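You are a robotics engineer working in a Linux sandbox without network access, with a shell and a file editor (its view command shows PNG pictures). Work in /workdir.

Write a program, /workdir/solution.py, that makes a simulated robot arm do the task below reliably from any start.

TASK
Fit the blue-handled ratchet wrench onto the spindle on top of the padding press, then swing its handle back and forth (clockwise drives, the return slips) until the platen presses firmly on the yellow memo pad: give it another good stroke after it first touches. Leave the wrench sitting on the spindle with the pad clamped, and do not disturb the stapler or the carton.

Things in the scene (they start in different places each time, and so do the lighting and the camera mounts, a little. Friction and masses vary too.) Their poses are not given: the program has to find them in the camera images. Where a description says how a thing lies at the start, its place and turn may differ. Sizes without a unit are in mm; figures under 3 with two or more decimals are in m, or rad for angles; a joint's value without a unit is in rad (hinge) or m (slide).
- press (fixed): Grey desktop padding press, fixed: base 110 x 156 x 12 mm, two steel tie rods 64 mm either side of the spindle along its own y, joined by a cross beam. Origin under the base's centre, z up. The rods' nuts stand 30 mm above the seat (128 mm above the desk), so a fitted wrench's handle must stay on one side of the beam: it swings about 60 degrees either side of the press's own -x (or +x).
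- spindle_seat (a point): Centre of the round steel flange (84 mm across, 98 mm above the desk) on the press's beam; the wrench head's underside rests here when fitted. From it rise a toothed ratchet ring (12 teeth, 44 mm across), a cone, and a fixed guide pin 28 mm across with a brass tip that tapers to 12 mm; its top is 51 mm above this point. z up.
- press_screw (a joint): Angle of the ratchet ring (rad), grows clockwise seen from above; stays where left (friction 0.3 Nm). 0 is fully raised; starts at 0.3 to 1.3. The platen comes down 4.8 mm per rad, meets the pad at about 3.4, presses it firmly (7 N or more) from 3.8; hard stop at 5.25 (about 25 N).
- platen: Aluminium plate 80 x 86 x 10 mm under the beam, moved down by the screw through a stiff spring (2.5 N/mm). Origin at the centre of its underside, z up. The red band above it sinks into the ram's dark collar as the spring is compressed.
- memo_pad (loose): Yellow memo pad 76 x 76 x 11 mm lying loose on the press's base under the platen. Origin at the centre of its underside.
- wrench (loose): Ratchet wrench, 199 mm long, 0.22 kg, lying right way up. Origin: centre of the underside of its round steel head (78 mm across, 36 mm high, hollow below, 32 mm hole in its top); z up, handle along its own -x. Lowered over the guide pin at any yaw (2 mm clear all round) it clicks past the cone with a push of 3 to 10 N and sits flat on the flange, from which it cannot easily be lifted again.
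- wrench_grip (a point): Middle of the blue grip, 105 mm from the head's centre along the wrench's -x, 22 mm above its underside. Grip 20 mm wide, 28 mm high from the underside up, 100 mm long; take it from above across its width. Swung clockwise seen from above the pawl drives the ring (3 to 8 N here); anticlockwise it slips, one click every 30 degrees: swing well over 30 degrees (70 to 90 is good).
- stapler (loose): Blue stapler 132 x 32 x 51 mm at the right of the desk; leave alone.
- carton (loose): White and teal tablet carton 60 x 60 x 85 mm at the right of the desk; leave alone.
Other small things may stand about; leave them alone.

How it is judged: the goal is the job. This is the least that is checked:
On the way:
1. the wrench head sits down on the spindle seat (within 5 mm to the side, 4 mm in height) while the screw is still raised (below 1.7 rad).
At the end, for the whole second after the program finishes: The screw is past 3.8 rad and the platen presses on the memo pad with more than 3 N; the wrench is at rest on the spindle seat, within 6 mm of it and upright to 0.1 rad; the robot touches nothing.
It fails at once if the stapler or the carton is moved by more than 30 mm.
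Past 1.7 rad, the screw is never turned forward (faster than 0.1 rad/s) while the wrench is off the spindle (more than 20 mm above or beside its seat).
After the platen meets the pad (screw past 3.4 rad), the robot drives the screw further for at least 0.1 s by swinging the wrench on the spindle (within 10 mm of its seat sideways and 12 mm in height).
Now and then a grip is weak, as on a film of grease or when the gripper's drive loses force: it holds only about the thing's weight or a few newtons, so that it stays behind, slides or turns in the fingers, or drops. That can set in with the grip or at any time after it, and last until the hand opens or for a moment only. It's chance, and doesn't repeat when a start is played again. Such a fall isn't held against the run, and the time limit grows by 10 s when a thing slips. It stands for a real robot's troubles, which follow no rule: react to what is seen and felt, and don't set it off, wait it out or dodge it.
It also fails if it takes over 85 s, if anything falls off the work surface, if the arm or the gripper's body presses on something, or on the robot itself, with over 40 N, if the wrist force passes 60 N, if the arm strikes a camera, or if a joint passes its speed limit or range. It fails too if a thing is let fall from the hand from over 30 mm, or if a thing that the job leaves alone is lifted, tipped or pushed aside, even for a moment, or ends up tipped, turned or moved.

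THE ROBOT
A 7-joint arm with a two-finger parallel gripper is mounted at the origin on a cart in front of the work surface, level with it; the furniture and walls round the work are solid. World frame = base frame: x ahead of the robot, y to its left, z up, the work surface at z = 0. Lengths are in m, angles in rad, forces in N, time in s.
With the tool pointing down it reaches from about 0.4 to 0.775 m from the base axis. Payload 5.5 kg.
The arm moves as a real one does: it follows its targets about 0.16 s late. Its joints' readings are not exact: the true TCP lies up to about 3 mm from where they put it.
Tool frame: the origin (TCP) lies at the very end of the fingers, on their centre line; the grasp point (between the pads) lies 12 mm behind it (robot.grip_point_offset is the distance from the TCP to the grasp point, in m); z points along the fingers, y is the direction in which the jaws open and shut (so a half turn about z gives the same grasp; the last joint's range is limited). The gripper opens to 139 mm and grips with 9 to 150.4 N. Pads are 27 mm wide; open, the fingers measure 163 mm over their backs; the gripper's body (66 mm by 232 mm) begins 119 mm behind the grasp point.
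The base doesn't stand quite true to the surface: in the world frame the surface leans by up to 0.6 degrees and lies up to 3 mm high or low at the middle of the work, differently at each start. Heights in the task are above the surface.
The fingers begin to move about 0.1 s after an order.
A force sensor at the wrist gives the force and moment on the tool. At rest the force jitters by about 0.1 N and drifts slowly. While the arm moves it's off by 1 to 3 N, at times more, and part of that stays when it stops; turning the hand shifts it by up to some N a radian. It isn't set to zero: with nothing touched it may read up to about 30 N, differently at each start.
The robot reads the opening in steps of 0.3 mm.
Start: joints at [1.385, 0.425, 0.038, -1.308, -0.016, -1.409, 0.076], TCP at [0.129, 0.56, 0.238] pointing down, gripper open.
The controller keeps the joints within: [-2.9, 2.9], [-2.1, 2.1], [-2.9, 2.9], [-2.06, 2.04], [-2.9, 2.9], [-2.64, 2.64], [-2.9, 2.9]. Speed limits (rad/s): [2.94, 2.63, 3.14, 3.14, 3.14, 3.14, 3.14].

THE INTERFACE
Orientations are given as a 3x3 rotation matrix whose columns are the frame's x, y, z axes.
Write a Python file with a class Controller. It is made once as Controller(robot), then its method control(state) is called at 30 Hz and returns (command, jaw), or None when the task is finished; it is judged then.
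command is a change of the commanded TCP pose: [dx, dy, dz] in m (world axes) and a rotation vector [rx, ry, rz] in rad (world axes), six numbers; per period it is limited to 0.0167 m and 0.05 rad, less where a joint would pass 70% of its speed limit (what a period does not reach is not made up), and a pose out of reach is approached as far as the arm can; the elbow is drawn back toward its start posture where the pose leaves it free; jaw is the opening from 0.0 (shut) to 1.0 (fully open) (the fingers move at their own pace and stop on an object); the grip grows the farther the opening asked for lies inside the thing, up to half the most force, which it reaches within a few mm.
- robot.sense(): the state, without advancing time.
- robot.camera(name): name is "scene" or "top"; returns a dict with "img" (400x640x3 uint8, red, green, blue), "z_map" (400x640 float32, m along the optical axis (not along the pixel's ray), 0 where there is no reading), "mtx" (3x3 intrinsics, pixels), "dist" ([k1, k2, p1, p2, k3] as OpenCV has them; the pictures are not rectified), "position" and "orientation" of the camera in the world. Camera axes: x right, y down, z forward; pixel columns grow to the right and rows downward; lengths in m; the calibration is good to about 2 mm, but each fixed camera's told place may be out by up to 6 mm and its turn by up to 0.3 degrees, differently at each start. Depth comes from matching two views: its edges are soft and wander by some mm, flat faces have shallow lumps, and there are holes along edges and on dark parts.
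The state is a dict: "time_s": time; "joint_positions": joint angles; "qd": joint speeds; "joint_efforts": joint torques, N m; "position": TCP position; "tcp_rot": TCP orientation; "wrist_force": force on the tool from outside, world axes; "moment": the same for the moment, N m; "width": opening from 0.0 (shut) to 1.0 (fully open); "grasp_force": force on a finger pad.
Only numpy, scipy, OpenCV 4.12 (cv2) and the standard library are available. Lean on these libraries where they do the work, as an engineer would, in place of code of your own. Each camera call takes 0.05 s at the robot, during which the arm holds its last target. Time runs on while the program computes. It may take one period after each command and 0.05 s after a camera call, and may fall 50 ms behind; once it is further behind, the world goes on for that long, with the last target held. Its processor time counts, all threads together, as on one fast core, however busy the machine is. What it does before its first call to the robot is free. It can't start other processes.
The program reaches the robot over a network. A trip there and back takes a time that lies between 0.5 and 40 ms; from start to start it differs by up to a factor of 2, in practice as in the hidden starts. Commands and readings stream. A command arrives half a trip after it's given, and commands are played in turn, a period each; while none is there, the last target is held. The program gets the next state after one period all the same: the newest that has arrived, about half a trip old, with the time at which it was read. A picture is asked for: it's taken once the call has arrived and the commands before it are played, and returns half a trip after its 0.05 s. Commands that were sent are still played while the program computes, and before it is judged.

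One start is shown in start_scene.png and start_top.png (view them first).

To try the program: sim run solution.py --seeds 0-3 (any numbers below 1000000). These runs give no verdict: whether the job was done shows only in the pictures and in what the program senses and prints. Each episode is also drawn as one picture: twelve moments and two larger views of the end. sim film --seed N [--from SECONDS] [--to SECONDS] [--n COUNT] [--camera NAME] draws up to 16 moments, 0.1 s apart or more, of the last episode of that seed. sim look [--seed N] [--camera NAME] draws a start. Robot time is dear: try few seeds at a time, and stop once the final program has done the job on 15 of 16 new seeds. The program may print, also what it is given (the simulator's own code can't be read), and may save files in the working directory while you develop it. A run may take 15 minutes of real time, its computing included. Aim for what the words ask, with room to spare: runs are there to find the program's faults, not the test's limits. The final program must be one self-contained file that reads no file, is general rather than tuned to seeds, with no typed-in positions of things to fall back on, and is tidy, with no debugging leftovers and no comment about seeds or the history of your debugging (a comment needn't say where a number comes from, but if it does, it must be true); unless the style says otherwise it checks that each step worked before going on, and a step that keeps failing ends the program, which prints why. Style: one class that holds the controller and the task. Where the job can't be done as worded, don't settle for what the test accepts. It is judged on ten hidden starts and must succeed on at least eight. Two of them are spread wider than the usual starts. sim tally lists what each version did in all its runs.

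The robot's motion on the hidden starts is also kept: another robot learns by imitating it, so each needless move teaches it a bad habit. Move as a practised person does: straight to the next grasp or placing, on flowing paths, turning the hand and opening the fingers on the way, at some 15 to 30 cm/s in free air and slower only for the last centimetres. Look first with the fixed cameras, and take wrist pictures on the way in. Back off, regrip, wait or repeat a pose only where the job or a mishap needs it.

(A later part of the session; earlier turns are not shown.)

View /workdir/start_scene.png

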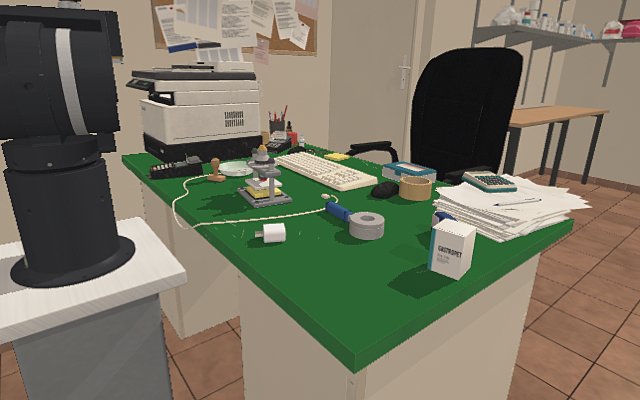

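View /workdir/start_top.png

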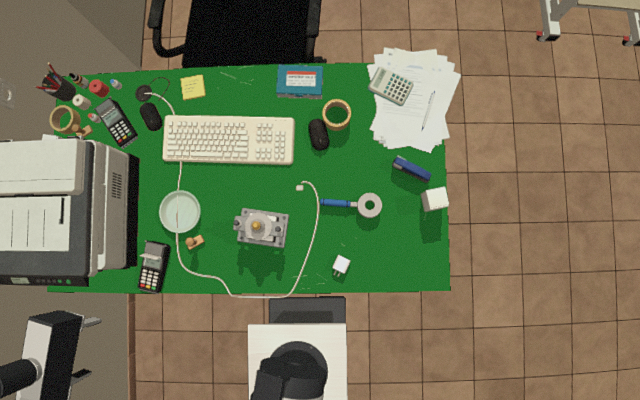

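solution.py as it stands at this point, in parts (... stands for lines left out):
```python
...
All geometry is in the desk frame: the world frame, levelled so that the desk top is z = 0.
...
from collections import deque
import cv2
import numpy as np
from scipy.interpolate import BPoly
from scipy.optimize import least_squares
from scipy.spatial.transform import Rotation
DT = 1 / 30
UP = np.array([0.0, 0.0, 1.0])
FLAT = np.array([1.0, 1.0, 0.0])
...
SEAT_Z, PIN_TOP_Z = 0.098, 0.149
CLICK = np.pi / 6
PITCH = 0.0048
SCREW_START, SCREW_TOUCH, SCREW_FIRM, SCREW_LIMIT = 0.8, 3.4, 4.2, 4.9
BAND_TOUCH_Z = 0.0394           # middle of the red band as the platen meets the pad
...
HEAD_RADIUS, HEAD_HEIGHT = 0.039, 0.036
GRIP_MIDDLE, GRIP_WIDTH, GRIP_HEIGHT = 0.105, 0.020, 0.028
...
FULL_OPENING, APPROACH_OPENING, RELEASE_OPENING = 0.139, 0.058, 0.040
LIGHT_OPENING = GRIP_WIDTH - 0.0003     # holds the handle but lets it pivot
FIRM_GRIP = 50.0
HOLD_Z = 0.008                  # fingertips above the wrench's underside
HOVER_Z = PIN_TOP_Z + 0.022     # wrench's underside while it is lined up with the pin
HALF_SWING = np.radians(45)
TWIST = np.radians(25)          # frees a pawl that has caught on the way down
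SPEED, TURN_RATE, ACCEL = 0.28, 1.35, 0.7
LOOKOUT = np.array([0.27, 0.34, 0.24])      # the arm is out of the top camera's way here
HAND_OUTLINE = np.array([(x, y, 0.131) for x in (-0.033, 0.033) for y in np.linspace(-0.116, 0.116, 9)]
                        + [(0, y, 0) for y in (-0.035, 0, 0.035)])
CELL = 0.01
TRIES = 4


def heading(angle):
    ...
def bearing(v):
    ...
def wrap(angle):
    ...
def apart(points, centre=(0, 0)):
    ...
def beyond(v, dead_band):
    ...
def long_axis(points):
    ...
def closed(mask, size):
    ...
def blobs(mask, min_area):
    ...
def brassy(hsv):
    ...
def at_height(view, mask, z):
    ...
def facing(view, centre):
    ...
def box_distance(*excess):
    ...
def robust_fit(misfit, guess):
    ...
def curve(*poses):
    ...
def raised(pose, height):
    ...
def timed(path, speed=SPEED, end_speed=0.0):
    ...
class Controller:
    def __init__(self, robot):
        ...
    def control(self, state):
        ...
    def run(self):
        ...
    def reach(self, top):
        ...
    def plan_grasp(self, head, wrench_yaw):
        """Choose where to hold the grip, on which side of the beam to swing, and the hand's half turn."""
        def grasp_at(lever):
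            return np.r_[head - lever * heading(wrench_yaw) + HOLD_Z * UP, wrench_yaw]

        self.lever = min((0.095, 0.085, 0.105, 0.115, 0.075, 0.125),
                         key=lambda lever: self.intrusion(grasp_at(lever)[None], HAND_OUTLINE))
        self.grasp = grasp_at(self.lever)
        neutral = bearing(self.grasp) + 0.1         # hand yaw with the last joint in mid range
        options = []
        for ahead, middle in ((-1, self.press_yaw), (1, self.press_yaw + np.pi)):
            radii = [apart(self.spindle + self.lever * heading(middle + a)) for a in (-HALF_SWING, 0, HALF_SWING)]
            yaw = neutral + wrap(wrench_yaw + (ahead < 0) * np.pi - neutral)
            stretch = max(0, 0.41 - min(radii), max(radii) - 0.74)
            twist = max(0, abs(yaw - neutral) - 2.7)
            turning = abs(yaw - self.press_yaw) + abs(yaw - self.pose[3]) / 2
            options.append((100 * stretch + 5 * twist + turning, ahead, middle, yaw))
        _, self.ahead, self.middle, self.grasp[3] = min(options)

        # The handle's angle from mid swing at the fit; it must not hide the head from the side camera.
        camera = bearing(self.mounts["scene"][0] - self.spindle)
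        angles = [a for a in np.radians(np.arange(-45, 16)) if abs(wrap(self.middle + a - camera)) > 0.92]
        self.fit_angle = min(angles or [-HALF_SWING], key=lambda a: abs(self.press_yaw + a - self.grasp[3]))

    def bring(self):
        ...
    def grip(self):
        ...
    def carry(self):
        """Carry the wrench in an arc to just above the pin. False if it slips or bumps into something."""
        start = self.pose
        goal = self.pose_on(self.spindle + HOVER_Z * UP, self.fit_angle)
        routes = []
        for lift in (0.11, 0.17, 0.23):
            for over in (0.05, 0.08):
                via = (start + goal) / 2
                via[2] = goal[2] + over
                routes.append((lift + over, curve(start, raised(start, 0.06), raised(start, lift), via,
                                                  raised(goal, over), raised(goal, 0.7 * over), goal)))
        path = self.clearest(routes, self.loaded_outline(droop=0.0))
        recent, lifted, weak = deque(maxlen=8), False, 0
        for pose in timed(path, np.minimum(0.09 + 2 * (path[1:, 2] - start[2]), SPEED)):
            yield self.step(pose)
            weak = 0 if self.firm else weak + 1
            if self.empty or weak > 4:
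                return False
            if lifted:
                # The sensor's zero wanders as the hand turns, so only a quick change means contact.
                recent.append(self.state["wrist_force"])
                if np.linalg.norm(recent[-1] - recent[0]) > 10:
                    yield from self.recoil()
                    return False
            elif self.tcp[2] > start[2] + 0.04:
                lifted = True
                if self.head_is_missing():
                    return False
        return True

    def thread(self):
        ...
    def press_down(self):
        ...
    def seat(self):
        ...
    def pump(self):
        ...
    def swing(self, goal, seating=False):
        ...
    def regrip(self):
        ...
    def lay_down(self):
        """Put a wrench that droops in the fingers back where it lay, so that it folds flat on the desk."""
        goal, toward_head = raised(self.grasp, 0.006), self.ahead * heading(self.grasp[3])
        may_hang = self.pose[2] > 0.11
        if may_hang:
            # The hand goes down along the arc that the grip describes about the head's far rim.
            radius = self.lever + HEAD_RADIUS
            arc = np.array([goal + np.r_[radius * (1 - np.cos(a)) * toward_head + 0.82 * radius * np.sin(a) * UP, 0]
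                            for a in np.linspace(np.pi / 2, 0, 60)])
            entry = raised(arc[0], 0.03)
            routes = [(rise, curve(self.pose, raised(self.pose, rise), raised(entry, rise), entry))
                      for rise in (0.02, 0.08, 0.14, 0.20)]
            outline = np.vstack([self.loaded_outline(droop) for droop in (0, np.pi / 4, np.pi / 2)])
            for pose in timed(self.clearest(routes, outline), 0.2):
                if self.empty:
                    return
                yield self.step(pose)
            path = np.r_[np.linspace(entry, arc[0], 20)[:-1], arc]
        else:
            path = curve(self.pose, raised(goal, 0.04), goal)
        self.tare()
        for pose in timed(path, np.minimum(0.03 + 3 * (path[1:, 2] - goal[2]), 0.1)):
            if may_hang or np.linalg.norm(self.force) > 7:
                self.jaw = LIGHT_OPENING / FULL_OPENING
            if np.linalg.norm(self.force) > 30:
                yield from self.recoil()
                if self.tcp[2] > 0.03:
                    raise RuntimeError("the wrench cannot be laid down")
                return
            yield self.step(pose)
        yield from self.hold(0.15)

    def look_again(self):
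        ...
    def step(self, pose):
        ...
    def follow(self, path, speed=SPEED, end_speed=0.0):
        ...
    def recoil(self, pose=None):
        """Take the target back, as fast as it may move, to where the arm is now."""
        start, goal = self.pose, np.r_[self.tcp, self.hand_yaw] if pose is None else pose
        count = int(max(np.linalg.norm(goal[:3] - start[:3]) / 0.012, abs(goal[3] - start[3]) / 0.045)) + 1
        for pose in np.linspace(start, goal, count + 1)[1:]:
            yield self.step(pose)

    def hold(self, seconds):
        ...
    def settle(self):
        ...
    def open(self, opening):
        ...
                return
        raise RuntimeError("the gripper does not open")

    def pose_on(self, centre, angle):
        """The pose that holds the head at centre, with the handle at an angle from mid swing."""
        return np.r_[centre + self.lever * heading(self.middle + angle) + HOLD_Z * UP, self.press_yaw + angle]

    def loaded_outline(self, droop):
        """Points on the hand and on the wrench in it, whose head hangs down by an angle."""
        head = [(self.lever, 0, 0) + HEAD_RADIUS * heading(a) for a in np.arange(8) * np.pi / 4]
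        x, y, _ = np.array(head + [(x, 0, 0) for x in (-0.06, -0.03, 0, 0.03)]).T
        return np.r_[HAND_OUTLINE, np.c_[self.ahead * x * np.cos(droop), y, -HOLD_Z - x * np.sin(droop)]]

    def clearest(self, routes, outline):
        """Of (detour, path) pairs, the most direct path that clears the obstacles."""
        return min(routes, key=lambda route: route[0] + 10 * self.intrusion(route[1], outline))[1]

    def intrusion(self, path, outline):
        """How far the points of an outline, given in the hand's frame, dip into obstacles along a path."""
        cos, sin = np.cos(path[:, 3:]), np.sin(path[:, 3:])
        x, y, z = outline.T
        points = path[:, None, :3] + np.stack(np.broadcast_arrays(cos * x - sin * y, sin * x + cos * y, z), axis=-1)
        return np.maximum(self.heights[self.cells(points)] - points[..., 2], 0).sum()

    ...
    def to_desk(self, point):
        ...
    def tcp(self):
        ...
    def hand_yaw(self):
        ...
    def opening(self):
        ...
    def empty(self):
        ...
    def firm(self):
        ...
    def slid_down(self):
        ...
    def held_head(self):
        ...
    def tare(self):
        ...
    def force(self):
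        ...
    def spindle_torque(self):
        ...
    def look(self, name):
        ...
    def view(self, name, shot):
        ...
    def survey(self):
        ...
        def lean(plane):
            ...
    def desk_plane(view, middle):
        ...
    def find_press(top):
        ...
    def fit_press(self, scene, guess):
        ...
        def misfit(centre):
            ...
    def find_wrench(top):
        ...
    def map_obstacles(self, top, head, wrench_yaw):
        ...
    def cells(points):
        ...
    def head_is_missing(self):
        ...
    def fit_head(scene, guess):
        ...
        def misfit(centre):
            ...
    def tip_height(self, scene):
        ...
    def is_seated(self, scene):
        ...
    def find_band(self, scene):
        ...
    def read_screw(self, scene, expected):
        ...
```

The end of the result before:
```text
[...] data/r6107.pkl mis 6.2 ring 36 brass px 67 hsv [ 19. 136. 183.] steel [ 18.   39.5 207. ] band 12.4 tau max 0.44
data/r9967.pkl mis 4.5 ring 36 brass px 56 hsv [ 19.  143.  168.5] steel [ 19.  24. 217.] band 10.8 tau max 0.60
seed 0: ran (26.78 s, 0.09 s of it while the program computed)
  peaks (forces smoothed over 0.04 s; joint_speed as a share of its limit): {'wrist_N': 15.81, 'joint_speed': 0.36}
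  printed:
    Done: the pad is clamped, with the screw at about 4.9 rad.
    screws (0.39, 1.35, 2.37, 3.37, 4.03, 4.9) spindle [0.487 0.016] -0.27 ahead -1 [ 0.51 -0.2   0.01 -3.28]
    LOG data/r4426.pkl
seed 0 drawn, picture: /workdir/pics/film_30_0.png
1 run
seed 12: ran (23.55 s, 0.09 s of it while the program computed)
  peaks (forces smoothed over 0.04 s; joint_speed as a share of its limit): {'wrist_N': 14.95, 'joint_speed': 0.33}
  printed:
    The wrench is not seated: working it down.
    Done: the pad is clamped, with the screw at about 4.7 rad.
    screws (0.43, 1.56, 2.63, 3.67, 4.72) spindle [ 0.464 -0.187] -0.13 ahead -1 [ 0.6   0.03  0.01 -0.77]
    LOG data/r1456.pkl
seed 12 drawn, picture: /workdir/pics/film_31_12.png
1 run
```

```bash
cd /workdir; cat > weak.py <<'E'

_B2 = Controller
class Controller(_B2):
    _n = 0
    def control(s, st):
        out = super().control(st)
        if out is None: return None
        ph = s._log[-1]['phase']
        if s._n == 0 and s.jaw == 0 and s.firm and TRIG(s, ph): s._n = 1
        if s._n == 1:
            if s.jaw * FULL_OPENING > .022: s._n = 2
            elif s.opening > .0195 or s.state['grasp_force'] > 1: return out[0], OPEN / FULL_OPENING
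        return out
    @property
    def firm(s):
        return _B2.firm.fget(s) or (s._n == 1 and not s.empty)
    @property
    def empty(s):
        if s._n == 1:
            s._z = getattr(s, '_z', 0) + 1 if s.state['grasp_force'] < .2 else 0
            if s._z > 8: s._n = 2
        return _B2.empty.fget(s)
E
t(){ cat solution.py devtail.py weak.py > dev$1.py; echo "TRIG=lambda s,ph:$2; OPEN=.01995" >> dev$1.py; sim run dev$1.py --seeds $1 | grep -v "drawn\|printed"; }
t 13 "'carry' in ph"; t 14 "'carry' in ph and s.tcp[2]>.13"; t 15 "'press_down' in ph"; t 16 "'pump' in ph"; sim tally | tail -5
```

```text
seed 13: ran (35.82 s, 0.09 s of it while the program computed)
  peaks (forces smoothed over 0.04 s; joint_speed as a share of its limit): {'wrist_N': 18.82, 'joint_speed': 0.48}
    The wrench is slipping in the fingers: laying it down to grip it anew.
    Done: the pad is clamped, with the screw at about 4.9 rad.
    screws (0.71, 1.23, 2.28, 3.33, 3.89, 4.9) spindle [ 0.549 -0.114] -0.14 ahead 1 [0.46 0.14 0.01 1.16]
    LOG data/r0537.pkl
1 run
seed 14: stopped at 7.51 s: the force at the wrist passed 60 N (7.51 s, 0.09 s of it while the program computed)
  peaks (forces smoothed over 0.04 s; joint_speed as a share of its limit): {'wrist_N': 62.28, 'joint_speed': 0.53}
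    The wrench is slipping in the fingers: laying it down to grip it anew.
1 run
seed 15: ran (23.94 s, 0.07 s of it while the program computed)
  peaks (forces smoothed over 0.04 s; joint_speed as a share of its limit): {'wrist_N': 13.99, 'joint_speed': 0.5}
    The handle has shifted in the fingers: gripping anew.
    Done: the pad is clamped, with the screw at about 4.9 rad.
    screws (1.21, 2.34, 3.35, 3.93, 4.9) spindle [0.542 0.129] -0.29 ahead 1 [ 0.5  -0.09  0.01 -0.82]
    LOG data/r0793.pkl
1 run
seed 16: ran (22.22 s, 0.09 s of it while the program computed)
  peaks (forces smoothed over 0.04 s; joint_speed as a share of its limit): {'wrist_N': 24.42, 'joint_speed': 0.47}
    Done: the pad is clamped, with the screw at about 4.7 rad.
    screws (0.95, 2.14, 3.2, 3.67, 4.72) spindle [ 0.549 -0.323] -0.04 ahead 1 [ 0.43  0.1   0.01 -0.85]
    LOG data/r2137.pkl
1 run
version 16, dev13.py: 1 runs, on seeds 13; peak wrist force 19 N, highest fall 0 mm, largest shift of a thing to be left alone 0 mm
version 17, dev14.py: 1 runs, on seeds 14; peak wrist force 62 N, highest fall 0 mm, largest shift of a thing to be left alone 0 mm
version 18, dev15.py: 1 runs, on seeds 15; peak wrist force 14 N, highest fall 0 mm, largest shift of a thing to be left alone 0 mm
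version 19, dev16.py: 1 runs, on seeds 16; peak wrist force 24 N, highest fall 0 mm, largest shift of a thing to be left alone 0 mm
The program as it stands hasn't run.
```

```bash
cd /workdir; sim film --seed 14 --from 5.2 --to 7.5 --n 12;  sim film --seed 13 --from 3 --to 12 --n 16; python3 pl.py r0537 2.5 16 a.png; ls -t pics | head -3
```

View /workdir/pics/part_2_14.png

View /workdir/a.png

```text
picture: /workdir/pics/part_2_14.png
picture: /workdir/pics/part_3_13.png
part_3_13.png
part_2_14.png
film_35_16.png
```

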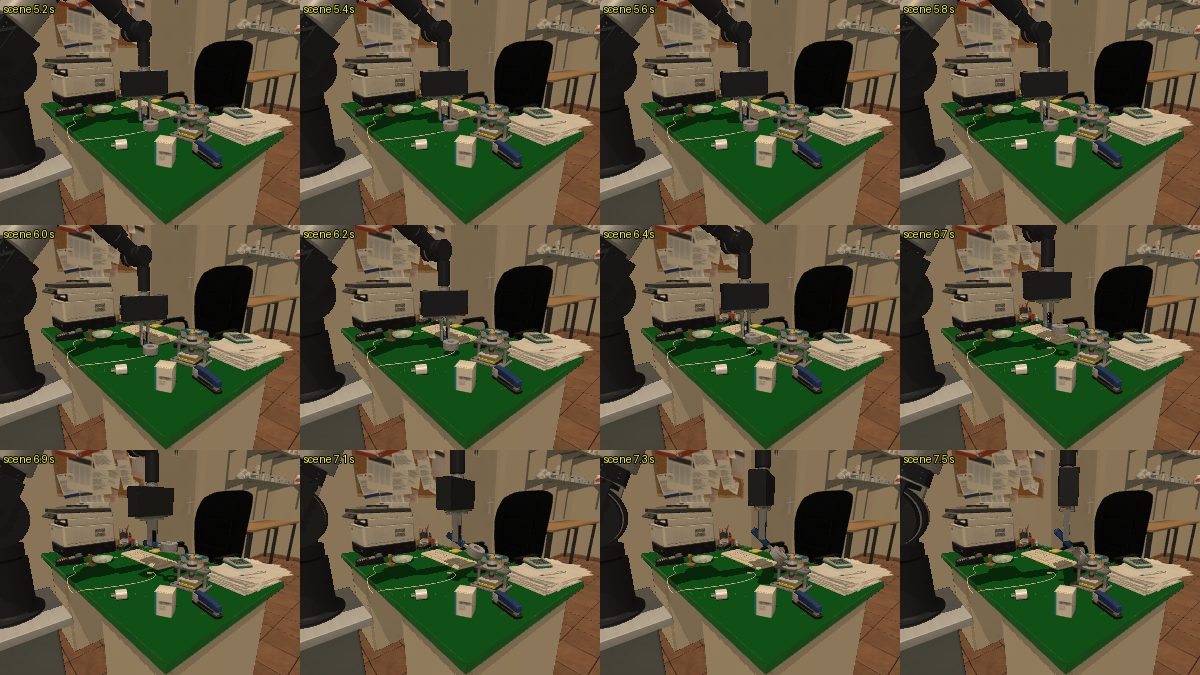

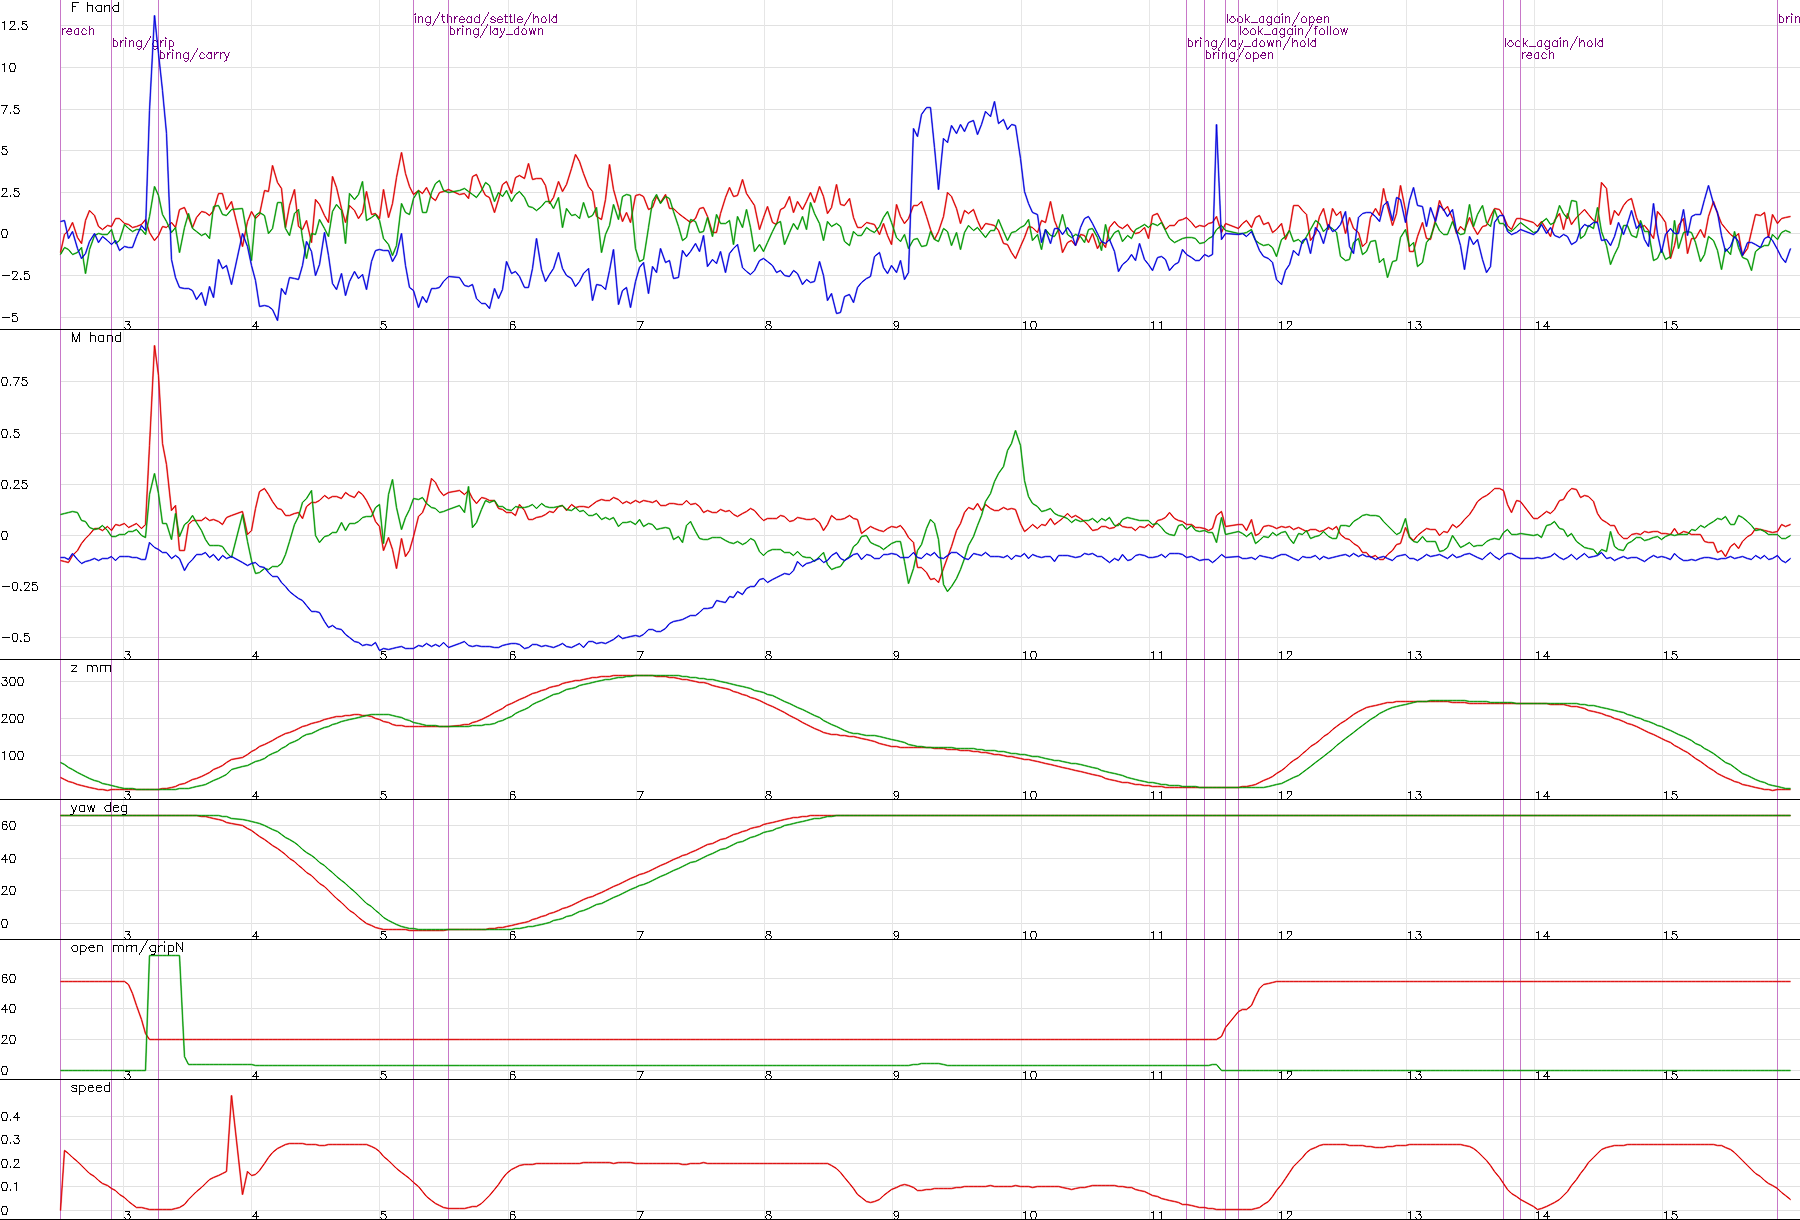

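```bash
cd /workdir; python3 - <<'E'
s=open('solution.py').read()
def rp(a,b):
    global s
    assert s.count(a)==1,a
    s=s.replace(a,b)
rp("- points[..., 2], 0).sum()","- points[..., 2], 0).sum(1)")
rp("dip into obstacles along a path","dip into obstacles at each pose")
rp("self.intrusion(route[1], outline))[1]","self.intrusion(route[1], outline).sum())[1]")
rp("self.intrusion(grasp_at(lever)[None], HAND_OUTLINE))","self.intrusion(grasp_at(lever)[None], HAND_OUTLINE)[0])")
rp('''self.loaded_outline(droop=0.0))
''','''self.loaded_outline())
        # Go gently past the tall things that the head would catch if it swung down.
        tight = self.intrusion(path, self.loaded_outline(DROOPS), lowest=0.06)[1:] > 0
        speed = np.minimum(0.09 + 2 * (path[1:, 2] - start[2]), np.where(tight, CAREFUL_SPEED, SPEED))
''')
rp("timed(path, np.minimum(0.09 + 2 * (path[1:, 2] - start[2]), SPEED)):","timed(path, speed):")
rp("def intrusion(self, path, outline):","def intrusion(self, path, outline, lowest=0.0):")
rp("        return np.maximum(self.heights[self.cells(points)] - points[..., 2], 0).sum(1)","        return np.maximum(self.heights[self.cells(points)] - np.maximum(points[..., 2], lowest), 0).sum(1)")
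rp('''    def loaded_outline(self, droop):
        """Points on the hand and on the wrench in it, whose head hangs down by an angle."""
''','''    def loaded_outline(self, droops=(0.0,)):
        """Points on the hand and on the wrench in it, with the head hanging down by each of some angles."""
''')
rp('''        return np.r_[HAND_OUTLINE, np.c_[self.ahead * x * np.cos(droop), y, -HOLD_Z - x * np.sin(droop)]]
''','''        wrench = [np.c_[self.ahead * x * np.cos(a), y, -HOLD_Z - x * np.sin(a)] for a in droops]
        return np.vstack([HAND_OUTLINE] + wrench)
''')
rp('''            outline = np.vstack([self.loaded_outline(droop) for droop in (0, np.pi / 4, np.pi / 2)])
            for pose in timed(self.clearest(routes, outline), 0.2):''','''            for pose in timed(self.clearest(routes, self.loaded_outline(DROOPS)), 0.2):''')
rp("SPEED, TURN_RATE, ACCEL = 0.28, 1.35, 0.7\n","DROOPS = np.radians([0, 30, 60, 90])\nSPEED, CAREFUL_SPEED, TURN_RATE, ACCEL = 0.28, 0.15, 1.35, 0.7\n")
rp('''                if np.linalg.norm(recent[-1] - recent[0]) > 10:
                    yield from self.recoil()
''','''                bump = recent[-1] - recent[0]
                if np.linalg.norm(bump) > 9:
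                    yield from self.recoil(np.r_[self.tcp + 0.015 * bump / np.linalg.norm(bump), self.hand_yaw])
''')
rp("to where the arm is now.","to a pose or to where the arm is now.")
rp("/ 0.012, abs","/ 0.016, abs")
open('solution.py','w').write(s)
E
t(){ cat solution.py devtail.py weak.py > dev$1.py; echo "TRIG=lambda s,ph:$2; OPEN=.01995" >> dev$1.py; sim run dev$1.py --seeds $1 | grep -v "drawn\|printed"; }
t 14 "'carry' in ph and s.tcp[2]>.13"; t 17 "'carry' in ph and s.tcp[2]>.16";  sim tally | tail -3; python3 pl.py r2029 5 22 a.png
```

View /workdir/a.png

```text
seed 14: ran (31.35 s, 0.09 s of it while the program computed)
  peaks (forces smoothed over 0.04 s; joint_speed as a share of its limit): {'wrist_N': 14.31, 'joint_speed': 0.46}
    The wrench is slipping in the fingers: laying it down to grip it anew.
    Done: the pad is clamped, with the screw at about 4.9 rad.
    screws (1.15, 2.36, 3.4, 4.06, 4.9) spindle [ 0.634 -0.248] 0.16 ahead 1 [ 0.6   0.03  0.01 -1.95]
    LOG data/r2029.pkl
1 run
seed 17: ran (42.52 s, 0.1 s of it while the program computed)
  peaks (forces smoothed over 0.04 s; joint_speed as a share of its limit): {'wrist_N': 20.71, 'joint_speed': 0.38}
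    The wrench is slipping in the fingers: laying it down to grip it anew.
    The wrench is slipping in the fingers: laying it down to grip it anew.
    The wrench is not seated: working it down.
    Done: the pad is clamped, with the screw at about 4.9 rad.
    screws (1.39, 2.29, 3.33, 3.9, 4.9) spindle [0.527 0.089] -0.07 ahead -1 [ 0.51 -0.28  0.01  1.28]
    LOG data/r6107.pkl
1 run
version 20, dev14.py: 1 runs, on seeds 14; peak wrist force 14 N, highest fall 0 mm, largest shift of a thing to be left alone 0 mm
version 21, dev17.py: 1 runs, on seeds 17; peak wrist force 21 N, highest fall 2 mm, largest shift of a thing to be left alone 90 mm
The program as it stands hasn't run.
```

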